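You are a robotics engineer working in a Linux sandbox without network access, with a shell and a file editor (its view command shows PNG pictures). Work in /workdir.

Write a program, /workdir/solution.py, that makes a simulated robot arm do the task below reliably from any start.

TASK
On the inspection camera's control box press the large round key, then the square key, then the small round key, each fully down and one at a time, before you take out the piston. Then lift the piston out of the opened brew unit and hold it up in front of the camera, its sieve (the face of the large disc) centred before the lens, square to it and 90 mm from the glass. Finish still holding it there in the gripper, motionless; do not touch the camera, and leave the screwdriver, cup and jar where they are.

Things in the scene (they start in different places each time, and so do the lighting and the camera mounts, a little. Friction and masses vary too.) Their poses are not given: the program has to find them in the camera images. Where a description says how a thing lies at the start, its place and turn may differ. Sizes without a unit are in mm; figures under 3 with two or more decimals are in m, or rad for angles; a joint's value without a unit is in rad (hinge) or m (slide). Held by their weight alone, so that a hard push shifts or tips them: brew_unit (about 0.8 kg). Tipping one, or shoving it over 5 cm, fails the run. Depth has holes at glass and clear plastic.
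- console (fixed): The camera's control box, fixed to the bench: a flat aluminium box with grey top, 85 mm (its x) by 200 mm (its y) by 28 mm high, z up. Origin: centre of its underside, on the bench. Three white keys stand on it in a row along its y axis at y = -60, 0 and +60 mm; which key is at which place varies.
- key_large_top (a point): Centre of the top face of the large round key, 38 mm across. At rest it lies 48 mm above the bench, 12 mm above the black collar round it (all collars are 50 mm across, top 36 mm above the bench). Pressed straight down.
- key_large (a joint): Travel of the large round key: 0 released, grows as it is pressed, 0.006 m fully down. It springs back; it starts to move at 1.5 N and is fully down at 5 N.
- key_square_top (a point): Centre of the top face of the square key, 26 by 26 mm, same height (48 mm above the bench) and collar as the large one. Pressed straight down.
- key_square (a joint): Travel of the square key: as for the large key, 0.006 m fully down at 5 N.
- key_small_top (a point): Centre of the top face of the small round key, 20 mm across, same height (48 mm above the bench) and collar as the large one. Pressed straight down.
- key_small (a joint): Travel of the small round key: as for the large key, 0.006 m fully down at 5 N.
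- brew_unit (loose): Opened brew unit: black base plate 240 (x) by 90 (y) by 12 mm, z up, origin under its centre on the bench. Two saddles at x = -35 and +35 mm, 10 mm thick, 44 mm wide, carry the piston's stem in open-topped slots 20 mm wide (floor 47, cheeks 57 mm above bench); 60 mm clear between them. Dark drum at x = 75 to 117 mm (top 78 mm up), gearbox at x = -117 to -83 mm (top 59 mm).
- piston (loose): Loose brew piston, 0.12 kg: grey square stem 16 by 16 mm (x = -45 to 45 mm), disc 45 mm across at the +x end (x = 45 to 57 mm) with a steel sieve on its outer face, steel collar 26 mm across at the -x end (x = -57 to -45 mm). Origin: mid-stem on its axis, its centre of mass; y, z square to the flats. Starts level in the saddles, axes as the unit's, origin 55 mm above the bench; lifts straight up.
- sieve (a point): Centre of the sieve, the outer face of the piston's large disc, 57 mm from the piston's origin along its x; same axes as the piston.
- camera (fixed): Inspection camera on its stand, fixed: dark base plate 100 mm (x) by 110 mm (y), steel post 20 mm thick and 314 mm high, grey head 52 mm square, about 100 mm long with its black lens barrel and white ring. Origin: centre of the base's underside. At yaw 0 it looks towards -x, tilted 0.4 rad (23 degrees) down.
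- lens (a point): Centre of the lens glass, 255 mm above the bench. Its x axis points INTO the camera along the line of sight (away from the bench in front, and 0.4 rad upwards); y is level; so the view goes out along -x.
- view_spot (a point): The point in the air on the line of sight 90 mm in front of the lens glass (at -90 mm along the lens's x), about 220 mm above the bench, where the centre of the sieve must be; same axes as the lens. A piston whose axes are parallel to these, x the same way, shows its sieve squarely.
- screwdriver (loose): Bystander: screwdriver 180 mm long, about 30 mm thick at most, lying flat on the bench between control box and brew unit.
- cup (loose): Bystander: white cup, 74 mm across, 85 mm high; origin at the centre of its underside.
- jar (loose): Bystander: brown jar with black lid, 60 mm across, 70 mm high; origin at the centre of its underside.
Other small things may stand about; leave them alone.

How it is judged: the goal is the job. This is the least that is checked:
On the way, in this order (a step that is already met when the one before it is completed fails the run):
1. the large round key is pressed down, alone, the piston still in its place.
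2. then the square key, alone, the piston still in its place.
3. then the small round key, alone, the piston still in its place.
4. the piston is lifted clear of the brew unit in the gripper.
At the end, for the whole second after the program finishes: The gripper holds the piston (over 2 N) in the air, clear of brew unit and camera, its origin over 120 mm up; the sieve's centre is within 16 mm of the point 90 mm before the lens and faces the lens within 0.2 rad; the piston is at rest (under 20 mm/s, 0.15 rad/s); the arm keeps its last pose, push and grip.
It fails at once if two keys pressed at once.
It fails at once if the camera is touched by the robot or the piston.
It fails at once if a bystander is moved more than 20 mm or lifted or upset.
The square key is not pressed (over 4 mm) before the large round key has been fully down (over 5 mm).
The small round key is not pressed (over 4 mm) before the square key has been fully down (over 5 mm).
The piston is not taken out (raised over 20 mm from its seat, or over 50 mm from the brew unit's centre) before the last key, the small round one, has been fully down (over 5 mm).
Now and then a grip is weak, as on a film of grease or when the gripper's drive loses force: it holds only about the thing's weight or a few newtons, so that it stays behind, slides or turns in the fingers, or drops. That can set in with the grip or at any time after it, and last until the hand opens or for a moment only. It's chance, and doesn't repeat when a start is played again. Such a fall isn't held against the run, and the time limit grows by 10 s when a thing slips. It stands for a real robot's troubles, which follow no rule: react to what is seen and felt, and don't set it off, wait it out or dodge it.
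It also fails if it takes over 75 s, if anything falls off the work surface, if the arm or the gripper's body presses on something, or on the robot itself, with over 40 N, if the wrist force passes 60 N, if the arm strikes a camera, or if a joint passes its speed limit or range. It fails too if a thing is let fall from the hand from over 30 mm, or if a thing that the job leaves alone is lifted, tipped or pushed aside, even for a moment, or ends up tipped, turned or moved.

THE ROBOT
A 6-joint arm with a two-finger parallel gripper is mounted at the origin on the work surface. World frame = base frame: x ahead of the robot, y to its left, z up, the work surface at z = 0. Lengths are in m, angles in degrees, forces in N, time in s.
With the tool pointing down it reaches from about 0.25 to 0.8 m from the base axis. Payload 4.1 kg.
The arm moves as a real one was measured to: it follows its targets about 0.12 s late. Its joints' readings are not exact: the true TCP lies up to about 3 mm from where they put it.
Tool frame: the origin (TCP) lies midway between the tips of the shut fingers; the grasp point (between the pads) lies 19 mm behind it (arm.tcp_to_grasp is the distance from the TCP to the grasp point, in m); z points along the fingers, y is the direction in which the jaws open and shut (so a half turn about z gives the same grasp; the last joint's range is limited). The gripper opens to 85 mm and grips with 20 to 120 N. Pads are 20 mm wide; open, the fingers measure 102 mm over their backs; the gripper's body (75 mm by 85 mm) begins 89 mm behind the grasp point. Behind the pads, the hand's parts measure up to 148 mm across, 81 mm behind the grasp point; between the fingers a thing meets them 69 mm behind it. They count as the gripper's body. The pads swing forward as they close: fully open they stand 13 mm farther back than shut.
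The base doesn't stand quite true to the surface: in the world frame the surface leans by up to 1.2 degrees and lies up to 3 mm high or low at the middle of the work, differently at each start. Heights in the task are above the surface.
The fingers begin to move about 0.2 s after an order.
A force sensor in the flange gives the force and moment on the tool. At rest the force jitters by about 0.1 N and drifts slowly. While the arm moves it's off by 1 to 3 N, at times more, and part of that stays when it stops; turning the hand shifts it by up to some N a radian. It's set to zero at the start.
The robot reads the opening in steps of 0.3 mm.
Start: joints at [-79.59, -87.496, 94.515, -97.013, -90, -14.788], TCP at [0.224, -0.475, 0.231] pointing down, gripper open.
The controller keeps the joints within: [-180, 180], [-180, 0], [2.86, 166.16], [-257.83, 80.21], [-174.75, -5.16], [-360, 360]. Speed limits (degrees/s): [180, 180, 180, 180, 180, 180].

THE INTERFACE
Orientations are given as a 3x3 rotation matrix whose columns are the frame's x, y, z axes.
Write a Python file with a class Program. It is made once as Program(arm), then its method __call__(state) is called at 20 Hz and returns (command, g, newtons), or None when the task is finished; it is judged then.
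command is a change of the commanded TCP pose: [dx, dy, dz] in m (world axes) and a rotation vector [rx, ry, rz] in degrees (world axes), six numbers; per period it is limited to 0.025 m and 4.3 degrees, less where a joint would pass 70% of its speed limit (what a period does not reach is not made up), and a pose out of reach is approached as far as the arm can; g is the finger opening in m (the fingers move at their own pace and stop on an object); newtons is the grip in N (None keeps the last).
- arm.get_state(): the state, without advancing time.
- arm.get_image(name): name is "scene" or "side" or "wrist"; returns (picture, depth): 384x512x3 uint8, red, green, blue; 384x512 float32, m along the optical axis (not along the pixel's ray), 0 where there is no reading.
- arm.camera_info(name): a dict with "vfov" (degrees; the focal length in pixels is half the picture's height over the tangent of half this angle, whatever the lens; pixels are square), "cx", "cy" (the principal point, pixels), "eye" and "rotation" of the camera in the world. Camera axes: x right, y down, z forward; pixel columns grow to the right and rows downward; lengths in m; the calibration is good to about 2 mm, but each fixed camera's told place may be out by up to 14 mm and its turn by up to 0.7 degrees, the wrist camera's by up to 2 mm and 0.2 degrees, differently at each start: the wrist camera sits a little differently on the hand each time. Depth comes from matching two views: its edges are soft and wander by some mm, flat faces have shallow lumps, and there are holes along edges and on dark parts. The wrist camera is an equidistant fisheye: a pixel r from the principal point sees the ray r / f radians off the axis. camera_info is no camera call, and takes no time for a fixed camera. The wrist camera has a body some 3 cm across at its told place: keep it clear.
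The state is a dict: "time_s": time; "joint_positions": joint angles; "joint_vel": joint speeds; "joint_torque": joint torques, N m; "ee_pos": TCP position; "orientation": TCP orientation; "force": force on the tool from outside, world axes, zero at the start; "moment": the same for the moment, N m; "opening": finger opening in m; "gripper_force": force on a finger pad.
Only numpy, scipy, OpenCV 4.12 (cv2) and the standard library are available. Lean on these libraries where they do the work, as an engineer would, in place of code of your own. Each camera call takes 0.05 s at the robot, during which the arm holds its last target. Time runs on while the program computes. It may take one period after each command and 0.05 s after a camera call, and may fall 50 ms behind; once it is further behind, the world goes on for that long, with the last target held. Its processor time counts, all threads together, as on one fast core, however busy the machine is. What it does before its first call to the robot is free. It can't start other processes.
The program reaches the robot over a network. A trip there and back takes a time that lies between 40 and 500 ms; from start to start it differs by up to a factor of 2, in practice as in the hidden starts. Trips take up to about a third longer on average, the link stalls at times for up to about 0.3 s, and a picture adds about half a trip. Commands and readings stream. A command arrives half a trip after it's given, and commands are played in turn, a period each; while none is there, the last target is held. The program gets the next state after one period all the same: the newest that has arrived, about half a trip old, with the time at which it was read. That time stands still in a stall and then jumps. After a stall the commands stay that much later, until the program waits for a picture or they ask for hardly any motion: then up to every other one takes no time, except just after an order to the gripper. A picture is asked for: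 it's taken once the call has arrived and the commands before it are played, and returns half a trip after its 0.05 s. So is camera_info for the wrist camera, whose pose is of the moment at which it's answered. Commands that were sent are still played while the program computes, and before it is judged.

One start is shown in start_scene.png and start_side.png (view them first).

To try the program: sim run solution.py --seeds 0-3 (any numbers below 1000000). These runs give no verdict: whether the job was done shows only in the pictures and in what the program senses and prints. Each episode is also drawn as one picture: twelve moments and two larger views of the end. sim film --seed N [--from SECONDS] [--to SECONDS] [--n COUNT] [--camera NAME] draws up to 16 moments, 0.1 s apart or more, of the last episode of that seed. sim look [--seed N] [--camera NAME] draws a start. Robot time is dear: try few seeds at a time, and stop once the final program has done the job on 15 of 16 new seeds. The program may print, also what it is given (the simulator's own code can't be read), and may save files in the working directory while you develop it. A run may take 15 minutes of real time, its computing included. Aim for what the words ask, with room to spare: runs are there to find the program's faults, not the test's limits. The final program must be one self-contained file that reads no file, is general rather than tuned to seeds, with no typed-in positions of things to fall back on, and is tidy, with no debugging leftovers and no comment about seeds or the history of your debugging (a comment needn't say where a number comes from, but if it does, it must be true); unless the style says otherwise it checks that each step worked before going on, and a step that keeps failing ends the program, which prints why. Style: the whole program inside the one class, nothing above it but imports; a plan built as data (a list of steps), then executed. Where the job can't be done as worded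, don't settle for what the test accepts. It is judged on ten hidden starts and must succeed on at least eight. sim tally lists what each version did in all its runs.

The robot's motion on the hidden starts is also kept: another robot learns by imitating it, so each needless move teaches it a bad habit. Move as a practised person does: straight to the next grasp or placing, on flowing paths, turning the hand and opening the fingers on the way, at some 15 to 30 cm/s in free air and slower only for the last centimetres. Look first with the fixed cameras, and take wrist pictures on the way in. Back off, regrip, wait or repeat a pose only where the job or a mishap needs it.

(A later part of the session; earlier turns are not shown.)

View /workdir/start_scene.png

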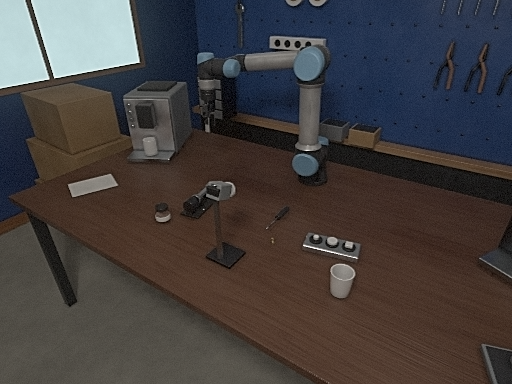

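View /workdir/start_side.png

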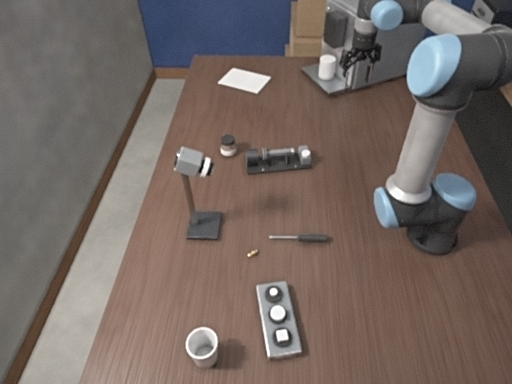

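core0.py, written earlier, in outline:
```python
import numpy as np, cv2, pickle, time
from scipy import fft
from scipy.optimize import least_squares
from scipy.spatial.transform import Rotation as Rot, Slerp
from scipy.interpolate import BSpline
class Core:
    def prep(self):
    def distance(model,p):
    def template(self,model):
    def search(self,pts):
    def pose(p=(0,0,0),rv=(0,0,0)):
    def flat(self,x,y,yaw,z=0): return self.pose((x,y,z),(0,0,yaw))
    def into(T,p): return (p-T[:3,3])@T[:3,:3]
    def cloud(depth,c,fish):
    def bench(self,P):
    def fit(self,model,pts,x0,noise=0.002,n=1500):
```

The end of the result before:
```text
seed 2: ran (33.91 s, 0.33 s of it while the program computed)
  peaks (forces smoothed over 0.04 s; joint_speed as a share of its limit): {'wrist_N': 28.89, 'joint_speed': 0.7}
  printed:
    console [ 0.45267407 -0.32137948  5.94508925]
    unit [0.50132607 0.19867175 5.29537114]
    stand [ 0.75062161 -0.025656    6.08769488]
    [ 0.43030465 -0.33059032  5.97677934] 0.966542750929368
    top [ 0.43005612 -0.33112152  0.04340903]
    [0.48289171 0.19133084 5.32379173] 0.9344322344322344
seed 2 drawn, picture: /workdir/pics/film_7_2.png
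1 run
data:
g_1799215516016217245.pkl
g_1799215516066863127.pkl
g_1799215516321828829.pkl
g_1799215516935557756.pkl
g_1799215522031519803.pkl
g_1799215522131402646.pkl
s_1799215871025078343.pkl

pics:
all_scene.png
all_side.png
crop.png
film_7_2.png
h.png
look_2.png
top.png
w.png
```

```bash
cd /workdir; cat > v3.py <<'E'
from core0 import *
import glob
shots,log=pickle.load(open(sorted(glob.glob('data/s_*.pkl'))[-1],'rb'))
np.set_printoptions(precision=4,suppress=True,linewidth=200)
ks=[k for k in shots if k not in('side','scene','console0')]
ims=[shots[k][0][0][...,::-1].copy() for k in ks]
for i,k in zip(ims,ks): cv2.putText(i,k,(5,20),0,.7,(0,255,255),2)
while len(ims)%4: ims.append(ims[0]*0)
cv2.imwrite('pics/sv.png',np.vstack([np.hstack(ims[i:i+4]) for i in range(0,len(ims),4)]))
for st,p,tag in log:
    if tag in('stop','go','press','grip','lift') : print(tag,round(st['time_s'],3),p,st['ee_pos']-p,st['force'].round(2),round(st['opening'],4),round(st['gripper_force'],1))
E
python3 v3.py
```

View /workdir/pics/sv.png

View /workdir/pics/film_7_2.png

```text
stop 1.975 [ 0.4527 -0.3214  0.16  ] [-0.0102 -0.0068  0.0031] [-0.09  1.48 -0.7 ] 0.0 0.0
stop 2.267 [ 0.4527 -0.3214  0.16  ] [-0.0001 -0.0001  0.    ] [-0.25  0.91  0.27] 0.0 0.0
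stop 2.308 [ 0.4527 -0.3214  0.16  ] [-0.0001 -0.      0.    ] [-0.43  0.84  0.42] 0.0 0.0
stop 2.367 [ 0.4527 -0.3214  0.16  ] [-0. -0.  0.] [-0.45  1.06  0.31] 0.0 0.0
stop 2.417 [ 0.4527 -0.3214  0.16  ] [-0. -0.  0.] [-0.57  1.02  0.2 ] 0.0 0.0
stop 2.467 [ 0.4527 -0.3214  0.16  ] [-0. -0. -0.] [-0.36  0.98  0.21] 0.0 0.0
go 2.508 [ 0.4522 -0.3216  0.1578] [0.0004 0.0002 0.0022] [-0.38  1.08  0.27] 0.0 0.0
go 2.867 [ 0.451  -0.3221  0.1519] [0.0017 0.0007 0.0081] [-0.59  0.92  0.35] 0.0 0.0
go 2.917 [ 0.4491 -0.3229  0.1429] [0.0035 0.0015 0.0171] [-0.22  0.99  0.32] 0.0 0.0
go 2.967 [ 0.4468 -0.3239  0.1316] [0.0058 0.0024 0.0282] [-0.39  0.91  0.85] 0.0 0.0
go 3.008 [ 0.4442 -0.325   0.1188] [0.0083 0.0034 0.0398] [-0.07  0.96  1.27] 0.0 0.0
go 3.067 [ 0.4414 -0.3263  0.1052] [0.0103 0.0041 0.0491] [0.3  1.26 1.77] 0.0 0.0
go 3.108 [ 0.4386 -0.3275  0.0916] [0.0121 0.0048 0.0576] [0.57 1.52 1.59] 0.0 0.0
go 3.158 [ 0.4359 -0.3286  0.0788] [0.0131 0.0052 0.0623] [0.63 1.01 2.08] 0.0 0.0
go 3.208 [ 0.4336 -0.3296  0.0675] [0.0134 0.0052 0.0632] [0.21 0.63 1.17] 0.0 0.0
go 3.267 [ 0.4317 -0.3304  0.0585] [0.0124 0.0047 0.0581] [0.04 0.91 0.62] 0.0 0.0
go 3.317 [ 0.4305 -0.3309  0.0526] [0.0109 0.0042 0.0511] [0.67 0.56 0.45] 0.0 0.0
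go 3.367 [ 0.4301 -0.3311  0.0504] [0.0086 0.0033 0.0403] [-0.02  0.69  0.21] 0.0 0.0
go 3.417 [ 0.4301 -0.3311  0.0504] [0.006  0.0023 0.0282] [ 0.06  1.03 -0.28] 0.0 0.0
go 3.467 [ 0.4301 -0.3311  0.0504] [0.0037 0.0015 0.0177] [-0.74  1.11 -0.49] 0.0 0.0
go 3.508 [ 0.4301 -0.3311  0.0504] [0.0022 0.0011 0.0108] [ 0.27  1.23 -0.76] 0.0 0.0
go 3.558 [ 0.4301 -0.3311  0.0504] [0.0009 0.0007 0.005 ] [ 0.21  1.39 -1.26] 0.0 0.0
go 3.617 [ 0.4301 -0.3311  0.0504] [0.0002 0.0004 0.0018] [-0.1   0.82 -0.16] 0.0 0.0
press 3.658 [ 0.4301 -0.3311  0.0501] [0.0001 0.0002 0.0012] [-0.01  1.05 -0.14] 0.0 0.0
press 3.717 [ 0.4301 -0.3311  0.0498] [-0.      0.0001  0.0009] [-0.01  0.93  0.28] 0.0 0.0
press 3.758 [ 0.4301 -0.3311  0.0495] [-0.      0.0001  0.001 ] [-0.07  1.22  0.37] 0.0 0.0
press 3.817 [ 0.4301 -0.3311  0.0492] [-0.      0.      0.0012] [-0.02  1.19  0.62] 0.0 0.0
press 3.858 [ 0.4301 -0.3311  0.0489] [0.     0.     0.0014] [0.15 1.04 0.72] 0.0 0.0
press 3.917 [ 0.4301 -0.3311  0.0486] [ 0.     -0.      0.0014] [-0.06  1.25  0.58] 0.0 0.0
press 3.967 [ 0.4301 -0.3311  0.0483] [-0.     -0.      0.0015] [0.03 1.09 0.55] 0.0 0.0
press 4.017 [ 0.4301 -0.3311  0.048 ] [-0.     -0.      0.0015] [0.   1.14 0.19] 0.0 0.0
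press 4.067 [ 0.4301 -0.3311  0.0477] [ 0.     -0.      0.0015] [0.54 0.98 0.38] 0.0 0.0
press 4.117 [ 0.4301 -0.3311  0.0474] [0.     0.     0.0015] [0.19 0.96 0.62] 0.0 0.0
press 4.158 [ 0.4301 -0.3311  0.0471] [ 0.     -0.      0.0015] [-0.1   1.12  0.72] 0.0 0.0
press 4.217 [ 0.4301 -0.3311  0.0468] [ 0.     -0.      0.0015] [0.26 1.29 0.51] 0.0 0.0
press 4.258 [ 0.4301 -0.3311  0.0465] [-0.     -0.      0.0015] [0.35 1.   0.67] 0.0 0.0
press 4.317 [ 0.4301 -0.3311  0.0462] [-0.      0.      0.0015] [0.22 1.29 0.68] 0.0 0.0
press 4.367 [ 0.4301 -0.3311  0.0459] [-0.     -0.      0.0015] [0.35 1.05 0.55] 0.0 0.0
press 4.417 [ 0.4301 -0.3311  0.0456] [-0.      0.      0.0015] [0.54 1.1  0.82] 0.0 0.0
press 4.467 [ 0.4301 -0.3311  0.0453] [-0.      0.      0.0015] [0.38 1.45 0.61] 0.0 0.0
press 4.517 [ 0.4301 -0.3311  0.045 ] [-0.     -0.      0.0015] [0.24 1.28 0.8 ] 0.0 0.0
press 4.567 [ 0.4301 -0.3311  0.0447] [ 0.     -0.      0.0015] [0.4  1.37 0.71] 0.0 0.0
press 4.608 [ 0.4301 -0.3311  0.0444] [ 0.     -0.      0.0015] [0.34 1.1  0.79] 0.0 0.0
press 4.667 [ 0.4301 -0.3311  0.0441] [0.     0.     0.0015] [0.39 1.26 0.72] 0.0 0.0
press 4.717 [ 0.4301 -0.3311  0.0438] [-0.      0.      0.0015] [0.52 1.07 0.75] 0.0 0.0
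press 4.767 [ 0.4301 -0.3311  0.0435] [-0.      0.      0.0015] [0.38 1.37 0.51] 0.0 0.0
press 4.808 [ 0.4301 -0.3311  0.0432] [-0.     -0.      0.0015] [0.48 1.48 0.21] 0.0 0.0
press 4.867 [ 0.4301 -0.3311  0.0429] [-0.     -0.      0.0015] [0.4  1.19 0.48] 0.0 0.0
press 4.917 [ 0.4301 -0.3311  0.0426] [-0.      0.      0.0015] [0.4  1.06 0.44] 0.0 0.0
press 4.967 [ 0.4301 -0.3311  0.0423] [0.     0.     0.0015] [0.31 1.06 0.49] 0.0 0.0
press 5.017 [ 0.4301 -0.3311  0.042 ] [-0.     -0.      0.0015] [0.18 1.46 0.21] 0.0 0.0
press 5.067 [ 0.4301 -0.3311  0.0417] [-0.      0.      0.0015] [-0.05  1.19  0.92] 0.0 0.4
press 5.108 [ 0.4301 -0.3311  0.0414] [ 0.     -0.      0.0016] [-0.07  1.42  1.63] 0.0 0.7
press 5.167 [ 0.4301 -0.3311  0.0411] [ 0.     -0.      0.0015] [-0.29  1.54  1.9 ] 0.0 0.8
press 5.217 [ 0.4301 -0.3311  0.0408] [ 0.     -0.      0.0016] [-0.63  1.69  2.08] 0.0 0.9
press 5.267 [ 0.4301 -0.3311  0.0405] [ 0.     -0.      0.0016] [-0.33  1.71  2.35] 0.0 1.0
press 5.317 [ 0.4301 -0.3311  0.0402] [ 0.     -0.      0.0016] [-0.34  2.03  2.36] 0.0 1.1
press 5.358 [ 0.4301 -0.3311  0.0399] [ 0.     -0.      0.0016] [-0.65  1.98  2.77] 0.0 1.1
press 5.408 [ 0.4301 -0.3311  0.0396] [ 0.     -0.      0.0016] [-0.79  2.35  3.09] 0.0 1.2
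press 5.467 [ 0.4301 -0.3311  0.0393] [ 0.     -0.      0.0016] [-0.81  2.16  3.2 ] 0.0 1.3
press 5.517 [ 0.4301 -0.3311  0.039 ] [ 0.     -0.      0.0016] [-1.03  2.25  3.49] 0.0 1.4
press 5.567 [ 0.4301 -0.3311  0.0387] [ 0.     -0.      0.0016] [-0.91  2.39  3.5 ] 0.0 1.5
press 5.617 [ 0.4301 -0.3311  0.0384] [ 0.     -0.      0.0016] [-1.02  2.32  3.74] 0.0 1.6
press 5.667 [ 0.4301 -0.3311  0.0381] [0.     0.     0.0016] [-0.92  2.28  3.69] 0.0 1.6
press 5.717 [ 0.4301 -0.3311  0.0378] [ 0.     -0.      0.0016] [-0.95  2.37  4.09] 0.0 1.7
press 5.767 [ 0.4301 -0.3311  0.0375] [0.     0.     0.0016] [-1.01  2.28  4.41] 0.0 1.8
press 5.817 [ 0.4301 -0.3311  0.0372] [0.     0.     0.0016] [-1.03  2.6   4.34] 0.0 1.9
press 5.858 [ 0.4301 -0.3311  0.0369] [ 0.     -0.      0.0017] [-1.24  2.39  4.62] 0.0 2.0
press 5.908 [ 0.4301 -0.3311  0.0366] [0.     0.     0.0017] [-1.09  2.81  4.81] 0.0 2.0
press 5.967 [ 0.4301 -0.3311  0.0363] [ 0.     -0.      0.0017] [-1.4   2.91  4.91] 0.0 2.1
press 6.017 [ 0.4301 -0.3311  0.036 ] [0.     0.     0.0017] [-1.39  3.02  4.98] 0.0 2.2
press 6.058 [ 0.4301 -0.3311  0.0357] [ 0.     -0.      0.0017] [-1.4   2.88  5.32] 0.0 2.3
press 6.108 [ 0.4301 -0.3311  0.0354] [ 0.     -0.      0.0017] [-1.35  3.21  5.26] 0.0 2.4
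press 6.167 [ 0.4301 -0.3311  0.0354] [ 0.0001 -0.      0.0015] [-3.4   5.41 12.52] 0.0 6.0
press 6.217 [ 0.4301 -0.3311  0.0354] [ 0.0001 -0.0001  0.0014] [-4.82  6.83 16.92] 0.0 8.2
press 6.267 [ 0.4301 -0.3311  0.0354] [ 0.0001 -0.0001  0.0013] [-6.18  8.28 21.35] 0.0 10.3
press 6.317 [ 0.4301 -0.3311  0.0354] [ 0.0001 -0.0001  0.0012] [-7.55  9.49 24.71] 0.0 12.1
press 6.367 [ 0.4301 -0.3311  0.0354] [ 0.0001 -0.0002  0.0012] [-8.03 10.19 26.01] 0.0 12.7
press 6.417 [ 0.4301 -0.3311  0.0354] [ 0.0001 -0.0002  0.0012] [-8.17 10.25 26.26] 0.0 12.9
grip 26.408 [0.4827 0.1908 0.0388] [ 0.0009 -0.0003  0.0094] [0.08 0.1  0.12] 0.0451 0.0
grip 26.742 [0.4827 0.1908 0.0388] [ 0.001  -0.0002  0.0078] [ 0.09 -0.46  0.33] 0.0451 0.0
grip 26.792 [0.4827 0.1908 0.0388] [ 0.001  -0.0002  0.0078] [-0.14 -0.34  0.27] 0.0451 0.0
grip 26.842 [0.4827 0.1908 0.0388] [ 0.001  -0.0002  0.0078] [ 0.07 -0.46  0.18] 0.0451 0.0
grip 26.883 [0.4827 0.1908 0.0388] [ 0.001  -0.0002  0.0078] [-0.05 -0.43  0.42] 0.0451 0.0
grip 26.933 [0.4827 0.1908 0.0388] [ 0.001  -0.0002  0.0078] [-0.01 -0.28  0.24] 0.0451 0.0
grip 26.992 [0.4827 0.1908 0.0388] [ 0.001  -0.0002  0.0078] [-0.21 -0.2   0.22] 0.0424 0.0
grip 27.042 [0.4827 0.1908 0.0388] [ 0.001  -0.0002  0.0078] [-0.07 -0.29  0.11] 0.0354 0.0
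grip 27.092 [0.4827 0.1908 0.0388] [ 0.001  -0.0002  0.0078] [-0.08 -0.48  0.27] 0.0278 0.0
grip 27.142 [0.4827 0.1908 0.0388] [ 0.001  -0.0002  0.0078] [-0.06 -0.27  0.13] 0.0204 0.0
grip 27.183 [0.4827 0.1908 0.0388] [ 0.001  -0.0002  0.0078] [-4.68 -1.35 14.61] 0.0144 24.5
grip 27.242 [0.4827 0.1908 0.0388] [ 0.0012 -0.0002  0.0082] [-1.34 -0.53  5.74] 0.0118 61.2
grip 27.283 [0.4827 0.1908 0.0388] [ 0.0012 -0.0002  0.0082] [-1.28 -0.38  6.11] 0.0118 61.2
grip 27.342 [0.4827 0.1908 0.0388] [ 0.0012 -0.0002  0.0082] [-1.24 -0.55  6.06] 0.0118 61.2
grip 27.383 [0.4827 0.1908 0.0388] [ 0.0012 -0.0002  0.0082] [-1.26 -0.43  5.96] 0.0118 61.2
grip 27.442 [0.4827 0.1908 0.0388] [ 0.0012 -0.0002  0.0082] [-1.33 -0.57  6.05] 0.0118 61.2
grip 27.483 [0.4827 0.1908 0.0388] [ 0.0012 -0.0002  0.0082] [-1.41 -0.51  6.27] 0.0118 61.2
grip 27.542 [0.4827 0.1908 0.0388] [ 0.0012 -0.0002  0.0082] [-1.33 -0.48  6.22] 0.0118 61.2
grip 27.592 [0.4827 0.1908 0.0388] [ 0.0012 -0.0002  0.0082] [-1.4  -0.52  6.18] 0.0118 61.2
grip 27.642 [0.4827 0.1908 0.0388] [ 0.0012 -0.0002  0.0082] [-1.2  -0.42  6.24] 0.0118 61.2
lift 27.692 [0.4827 0.1907 0.0399] [ 0.0012 -0.0002  0.0071] [-1.35 -0.48  6.18] 0.0118 61.2
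lift 27.992 [0.4827 0.1907 0.0428] [ 0.0013 -0.0002  0.0042] [-1.35 -0.29  6.13] 0.0118 61.2
lift 28.042 [0.4827 0.1906 0.0474] [ 0.0013 -0.0001 -0.0004] [-1.15 -0.61  5.97] 0.0118 61.2
lift 28.092 [0.4827 0.1905 0.0534] [ 0.0012 -0.     -0.0063] [ 0.15  0.04 -1.13] 0.0118 60.6
lift 28.142 [0.4826 0.1904 0.0605] [ 0.0009  0.     -0.013 ] [-0.01 -0.08 -2.01] 0.0118 60.6
lift 28.183 [0.4826 0.1903 0.0685] [ 0.0008  0.0001 -0.0196] [-0.18 -0.11 -2.25] 0.0118 60.6
lift 28.242 [0.4826 0.1902 0.0772] [ 0.0008  0.0002 -0.0245] [ 0.55  0.07 -2.59] 0.0118 60.6
lift 28.292 [0.4825 0.1901 0.0862] [ 0.0009  0.0002 -0.0287] [ 0.18 -0.14 -2.59] 0.0118 60.6
lift 28.342 [0.4825 0.1899 0.0954] [ 0.0009  0.0003 -0.0317] [ 0.28 -0.28 -2.  ] 0.0118 60.6
lift 28.358 [0.4824 0.1898 0.1044] [ 0.001   0.0004 -0.0385] [ 0.13 -0.15 -1.9 ] 0.0118 60.6
lift 28.358 [0.4824 0.1897 0.1131] [ 0.001   0.0005 -0.0471] [ 0.13 -0.15 -1.9 ] 0.0118 60.6
lift 28.492 [0.4824 0.1895 0.1211] [ 0.0013  0.0004 -0.0354] [-0.01  0.77 -0.21] 0.0118 60.6
lift 28.542 [0.4823 0.1894 0.1283] [ 0.0014  0.0005 -0.0374] [ 0.64  0.57 -2.19] 0.0118 60.6
lift 28.583 [0.4823 0.1894 0.1342] [ 0.0011  0.0004 -0.039 ] [ 0.23  0.36 -3.24] 0.0118 60.6
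lift 28.642 [0.4823 0.1893 0.1388] [ 0.001   0.0004 -0.0354] [ 0.74  0.05 -2.54] 0.0118 60.6
lift 28.692 [0.4823 0.1892 0.1418] [ 0.0011  0.0003 -0.0302] [ 0.72  0.23 -2.1 ] 0.0118 60.6
lift 28.742 [0.4823 0.1892 0.1428] [ 0.0012  0.0002 -0.023 ] [ 0.59  0.64 -1.29] 0.0118 60.6
lift 28.792 [0.4823 0.1892 0.1428] [ 0.0012  0.0001 -0.0152] [ 0.54  0.54 -1.14] 0.0118 60.6
lift 28.833 [0.4823 0.1892 0.1428] [ 0.0012  0.     -0.0093] [ 0.37  0.38 -0.98] 0.0118 60.6
lift 28.892 [0.4823 0.1892 0.1428] [ 0.0012 -0.0001 -0.0024] [-0.02  0.48 -1.66] 0.0118 60.6
lift 28.942 [0.4823 0.1892 0.1428] [ 0.0012 -0.0001  0.0021] [-0.05  0.3  -0.99] 0.0118 60.6
lift 28.992 [0.4823 0.1886 0.1429] [0.0011 0.0004 0.005 ] [ 0.39  0.25 -0.67] 0.0118 60.6
lift 29.292 [0.4826 0.1868 0.1432] [0.0006 0.0022 0.0073] [ 0.03 -0.11 -1.87] 0.0118 60.6
lift 29.342 [0.483  0.1839 0.1437] [0.0002 0.0051 0.0068] [ 0.19 -0.1  -1.94] 0.0118 60.6
lift 29.392 [0.4835 0.18   0.1443] [-0.0004  0.0088  0.0062] [ 0.11 -0.07 -1.97] 0.0118 60.6
lift 29.433 [0.4842 0.1752 0.1451] [-0.001   0.0133  0.0054] [ 0.17  0.39 -1.81] 0.0118 60.6
lift 29.492 [0.485  0.1696 0.146 ] [-0.0016  0.0176  0.0047] [ 0.63  0.55 -1.84] 0.0118 60.5
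lift 29.542 [0.4859 0.1632 0.1471] [-0.0022  0.0217  0.004 ] [ 0.61  1.35 -1.68] 0.0118 60.5
lift 29.592 [0.4868 0.1563 0.1482] [-0.0027  0.0256  0.0034] [ 0.34  0.63 -1.41] 0.0118 60.5
lift 29.642 [0.4879 0.1487 0.1494] [-0.0031  0.029   0.0028] [ 0.57  0.45 -1.53] 0.0118 60.5
lift 29.692 [0.489  0.1407 0.1507] [-0.0035  0.0321  0.0023] [ 0.04  1.34 -1.5 ] 0.0118 60.5
lift 29.742 [0.4902 0.1324 0.1521] [-0.0039  0.0347  0.0019] [-0.53  1.44 -1.35] 0.0118 60.5
lift 29.792 [0.4914 0.1238 0.1535] [-0.0041  0.0369  0.0015] [-0.05  0.83 -2.02] 0.0118 60.5
lift 29.842 [0.4926 0.115  0.155 ] [-0.0044  0.0387  0.0012] [-0.41  0.75 -2.21] 0.0118 60.5
lift 29.883 [0.4938 0.1061 0.1564] [-0.0047  0.0413  0.0008] [-0.2   0.57 -2.04] 0.0118 60.5
lift 29.933 [0.4951 0.0972 0.1579] [-0.0049  0.0426  0.0006] [-0.64 -0.07 -2.4 ] 0.0118 60.5
lift 29.992 [0.4963 0.0884 0.1593] [-0.0048  0.0423  0.0007] [ 0.06  0.24 -1.69] 0.0118 60.5
lift 30.042 [0.4975 0.0797 0.1607] [-0.0049  0.0427  0.0006] [ 0.18  0.69 -1.53] 0.0118 60.5
lift 30.092 [0.4986 0.0714 0.1621] [-0.0048  0.0424  0.0006] [ 0.06  0.54 -2.05] 0.0118 60.5
lift 30.142 [0.4998 0.0634 0.1634] [-0.0047  0.0417  0.0008] [-0.81  1.59 -0.86] 0.0118 60.5
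lift 30.192 [0.5008 0.0559 0.1646] [-0.0045  0.0404  0.001 ] [-0.44  1.16 -1.55] 0.0118 60.5
lift 30.242 [0.5018 0.0489 0.1658] [-0.0043  0.0387  0.0012] [ 0.18  1.82 -1.16] 0.0118 60.5
lift 30.292 [0.5027 0.0425 0.1668] [-0.004   0.0366  0.0016] [ 0.31  1.63 -1.62] 0.0118 60.5
lift 30.333 [0.5034 0.0369 0.1677] [-0.0038  0.0353  0.0018] [-0.44  1.12 -0.87] 0.0118 60.5
lift 30.392 [0.5041 0.0321 0.1685] [-0.0033  0.0309  0.0025] [-0.41  1.25 -1.47] 0.0118 60.5
lift 30.433 [0.5046 0.0282 0.1691] [-0.003   0.0286  0.0029] [-0.22  1.12 -1.49] 0.0118 60.5
lift 30.483 [0.505  0.0253 0.1696] [-0.0024  0.0245  0.0035] [-0.82  1.02 -0.53] 0.0118 60.5
lift 30.542 [0.5053 0.0235 0.1699] [-0.0017  0.019   0.0044] [-0.54  2.08 -2.08] 0.0118 60.5
lift 30.592 [0.5054 0.0229 0.17  ] [-0.0011  0.0141  0.0052] [-0.18  1.42 -1.29] 0.0118 60.5
lift 30.633 [0.5054 0.0229 0.17  ] [-0.0005  0.0102  0.0059] [-0.89  1.06 -1.17] 0.0118 60.5
lift 30.633 [0.5054 0.0229 0.17  ] [-0.0005  0.0102  0.0059] [-0.89  1.06 -1.17] 0.0118 60.5
lift 30.633 [0.5054 0.0229 0.17  ] [-0.0005  0.0102  0.0059] [-0.89  1.06 -1.17] 0.0118 60.5
lift 30.633 [0.5054 0.0229 0.17  ] [-0.0005  0.0102  0.0059] [-0.89  1.06 -1.17] 0.0118 60.5
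lift 30.633 [0.5054 0.0229 0.17  ] [-0.0005  0.0102  0.0059] [-0.89  1.06 -1.17] 0.0118 60.5
lift 30.883 [0.5074 0.0225 0.1703] [-0.0012  0.0005  0.0072] [-0.25  1.58 -1.27] 0.0118 60.5
lift 31.3 [0.5128 0.0214 0.1713] [-0.0066  0.0013  0.0063] [-0.34  1.47 -1.07] 0.0118 60.5
lift 31.35 [0.5206 0.0199 0.1726] [-0.0144  0.0028  0.005 ] [-0.43  1.62 -1.25] 0.0118 60.5
lift 31.4 [0.5299 0.018  0.1742] [-0.0234  0.0046  0.0035] [-0.86  2.   -1.36] 0.0118 60.5
lift 31.442 [0.5397 0.0161 0.1758] [-0.0321  0.0064  0.0019] [-1.12  1.79 -1.27] 0.0118 60.5
lift 31.5 [0.549  0.0143 0.1774] [-0.0373  0.0074  0.0012] [-2.05  1.64 -1.54] 0.0118 60.5
lift 31.55 [0.5568 0.0127 0.1787] [-0.0393  0.0078  0.0009] [-2.15  1.44 -1.94] 0.0118 60.5
lift 31.6 [0.5622 0.0117 0.1797] [-0.037   0.0074  0.0014] [-1.32  1.2  -1.55] 0.0118 60.5
lift 31.65 [0.5642 0.0113 0.18  ] [-0.0303  0.006   0.0026] [-0.38  1.11 -0.37] 0.0118 60.5
lift 31.7 [0.5642 0.0113 0.18  ] [-0.0214  0.0042  0.0041] [-0.24  1.44 -0.94] 0.0118 60.5
lift 31.75 [0.5642 0.0113 0.18  ] [-0.0133  0.0025  0.0054] [ 0.54  0.4  -1.2 ] 0.0118 60.5
lift 31.792 [0.5642 0.0113 0.18  ] [-0.0078  0.0014  0.0063] [ 0.81  0.75 -1.09] 0.0118 60.5
lift 31.85 [0.5642 0.0113 0.18  ] [-0.0028  0.0004  0.007 ] [ 0.66  1.47 -1.2 ] 0.0118 60.5
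lift 31.9 [0.5642 0.0113 0.18  ] [-0.0008  0.      0.0072] [-0.18  1.38 -1.07] 0.0118 60.5
lift 31.942 [0.5642 0.0113 0.18  ] [ 0.0001 -0.0001  0.0074] [-0.66  1.48 -0.96] 0.0118 60.5
```

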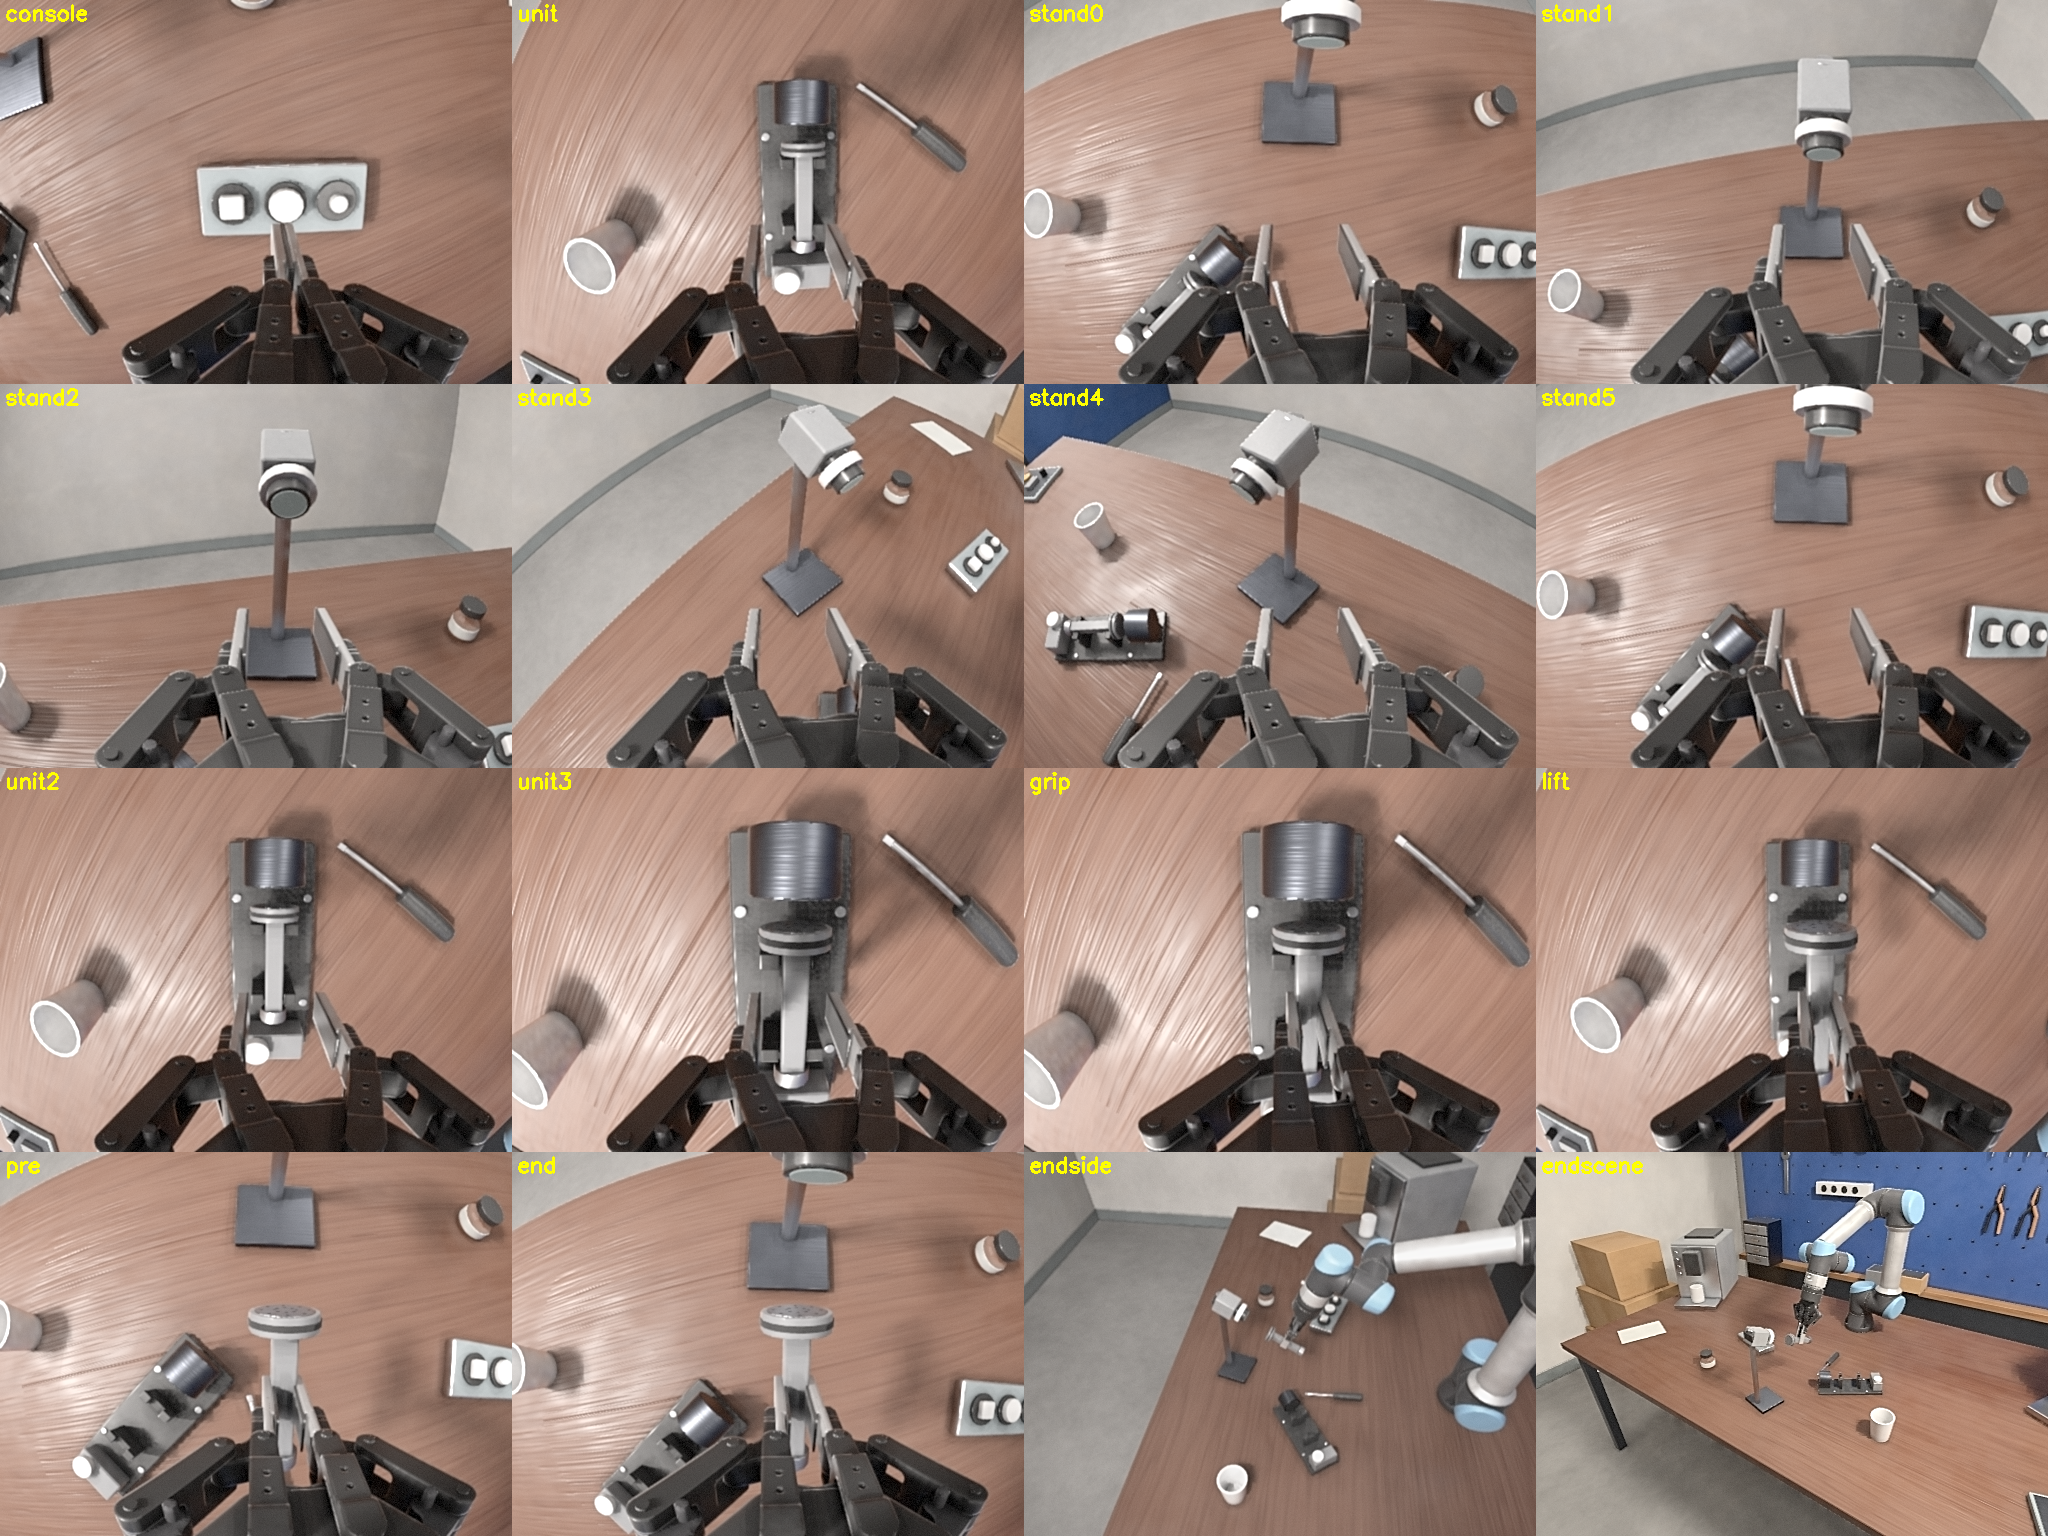

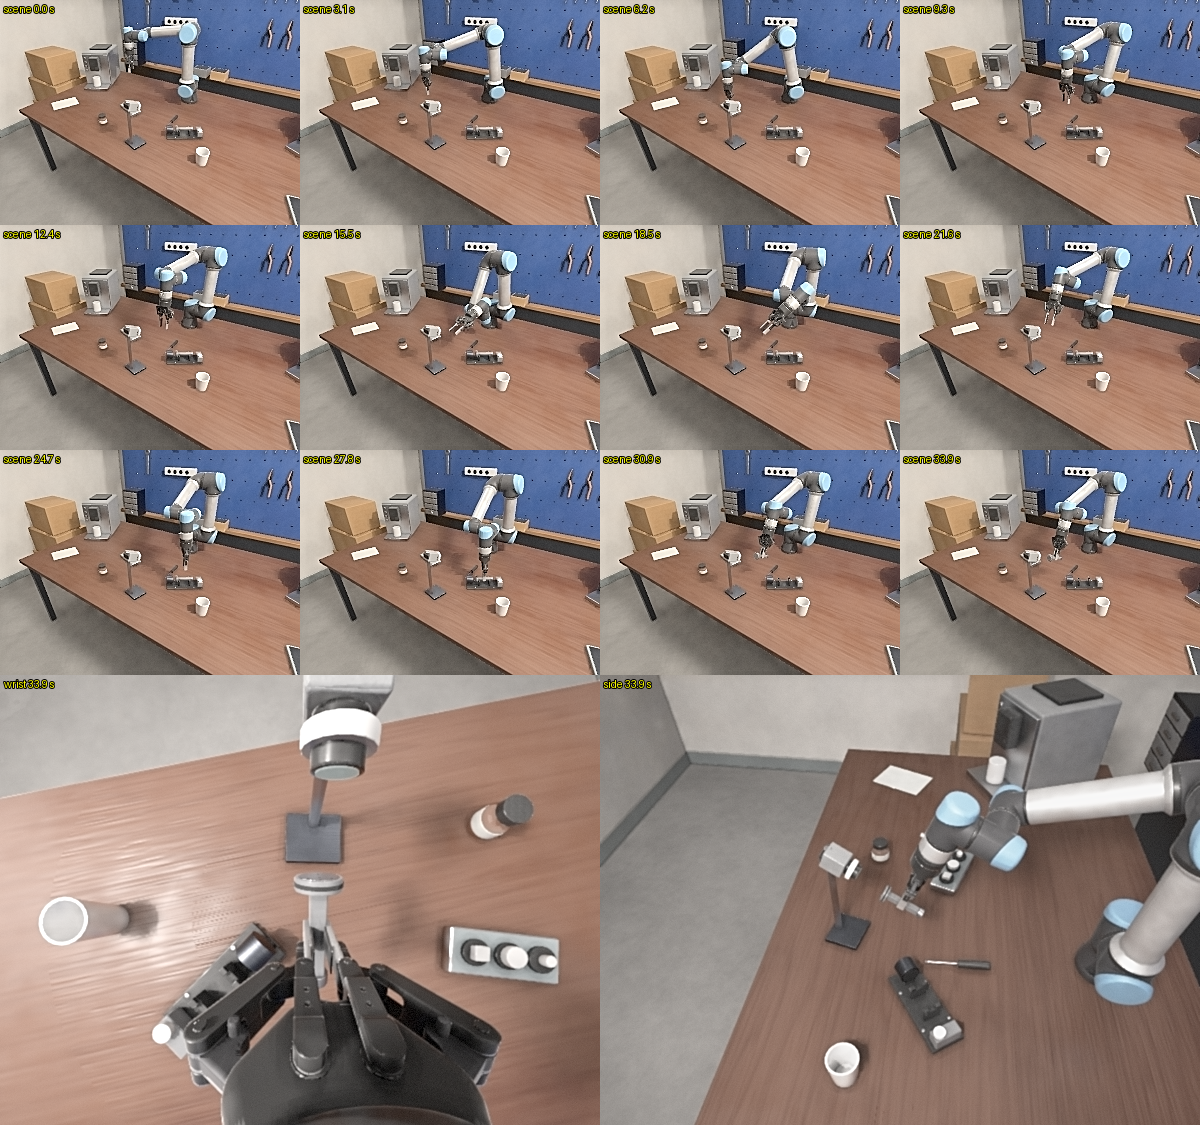

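```bash
cd /workdir; cat > v4.py <<'E'
from core0 import *
import glob
shots,log=pickle.load(open(sorted(glob.glob('data/s_*.pkl'))[0],'rb'))
np.set_printoptions(precision=4,suppress=True,linewidth=200)
C=Core()
def get(k):
    (im,z),c,st=shots[k];P=C.cloud(z,c,True);B=C.bench(P);return B,C.into(B,P),im[z>0]
def ortho(P,col,a,b,ra,rb,s=3000,sg=1):
    W,H=int((ra[1]-ra[0])*s),int((rb[1]-rb[0])*s);I=np.full((H,W,3),(90,40,40),np.uint8)
    o=np.argsort(sg*P[:,3-a-b]);P=P[o];col=col[o]
    u=((P[:,a]-ra[0])*s).astype(int);v=((rb[1]-P[:,b])*s).astype(int);m=(u>=0)&(u<W-1)&(v>=0)&(v<H-1)
    for du in(0,1):
        for dv in (0,1): I[v[m]+dv,u[m]+du]=col[m,::-1]
    for g in np.arange(-.3,.4,.02):
        x=int((g-ra[0])*s);y=int((rb[1]-g)*s)
        cv2.line(I,(x,0),(x,H),(0,160,0),1);cv2.line(I,(0,y),(W,y),(0,160,0),1)
        cv2.putText(I,'%d'%round(g*1e3),(x+2,12),0,.4,(0,255,255));cv2.putText(I,'%d'%round(g*1e3),(2,y-2),0,.4,(0,255,255))
    return I
if __name__=='__main__':
  A=[];Cc=[]
  for k in ['stand%d'%i for i in range(6)]+['pre','end']:
    B,P,col=get(k)
    x,q=C.fit([("box",(0,0,-4),(100,110,32))],P[P[:,2]<0.02],[0.73,-0.025,-0.2]);print(k,x,q,B[:3,2],(B@[x[0],x[1],0,1])[:3])
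    if k[0]=='s':
        Q=C.into(C.flat(*x),P);m=(abs(Q[:,0])<0.11)&(abs(Q[:,1])<0.07);A.append(Q[m]);Cc.append(col[m])
  A=np.vstack(A);Cc=np.vstack(Cc);np.save('data/standpts.npy',np.c_[A,Cc])
  h=A[:,2]>.2
  I1=ortho(A,Cc,0,2,(-.11,.09),(-.01,.34),sg=-1);I2=ortho(A,Cc,1,2,(-.07,.07),(-.01,.34),sg=-1);I3=ortho(A[abs(A[:,1])<.004],Cc[abs(A[:,1])<.004],0,2,(-.11,.09),(-.01,.34))
  cv2.imwrite('pics/o.png',np.hstack([I1,I2,I3]))
  A=[];Cc=[]
  for k in ['unit','unit2','unit3']:
    B,P,col=get(k);x,q=C.fit(C.MODELS['unit'],P,[0.483,0.191,5.32]);print(k,x,q)
    Q=C.into(C.flat(*x),P);m=(abs(Q[:,0])<0.14)&(abs(Q[:,1])<0.07)&(Q[:,2]<.09)
    if k!='unit3':A.append(Q[m]);Cc.append(col[m])
  A=np.vstack(A);Cc=np.vstack(Cc)
  hc=cv2.applyColorMap(np.clip(A[:,2]/.08*255,0,255).astype(np.uint8)[:,None],cv2.COLORMAP_TURBO)[:,0,::-1]
  cv2.imwrite('pics/o2.png',np.vstack([ortho(A,Cc,0,1,(-.14,.14),(-.06,.06),4000),ortho(A,hc,0,1,(-.14,.14),(-.06,.06),4000),ortho(A,Cc,0,2,(-.14,.14),(-.01,.09),4000)]))
E
python3 v4.py
```

View /workdir/pics/o.png

View /workdir/pics/o2.png

```text
stand0 [ 0.7288 -0.033  -0.2247] 0.9832464631422189 [-0.0046 -0.0066  1.    ] [ 0.7288 -0.033   0.0013]
stand1 [ 0.7265 -0.0369 -0.2085] 0.9732041049030786 [-0.0032 -0.      1.    ] [ 0.7264 -0.0369  0.0012]
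stand2 [ 0.7257 -0.0371 -0.2299] 0.9701726844583988 [-0.0026  0.0029  1.    ] [ 0.7257 -0.0371  0.0012]
stand3 [ 0.7246 -0.0339 -0.2326] 0.9665343165059558 [ 0.0056 -0.0071  1.    ] [ 0.7246 -0.0339  0.0007]
stand4 [ 0.7282 -0.0362 -0.222 ] 0.9563025210084034 [-0.0121 -0.0004  0.9999] [ 0.7282 -0.0362  0.0005]
stand5 [ 0.7283 -0.0325 -0.2238] 0.9816890881913304 [-0.0042 -0.0071  1.    ] [ 0.7283 -0.0325  0.0011]
pre [ 0.7287 -0.0312 -0.2059] 0.9833622183708839 [-0.0044 -0.0072  1.    ] [ 0.7286 -0.0312  0.0014]
end [ 0.7281 -0.0328 -0.2198] 0.985633978763273 [-0.0046 -0.0071  1.    ] [ 0.728  -0.0329  0.0014]
unit [0.4831 0.1914 5.3207] 0.9356960175374498
unit2 [0.483  0.1916 5.3246] 0.9428200129954516
unit3 [0.4829 0.1911 5.326 ] 0.9760882893930104
```

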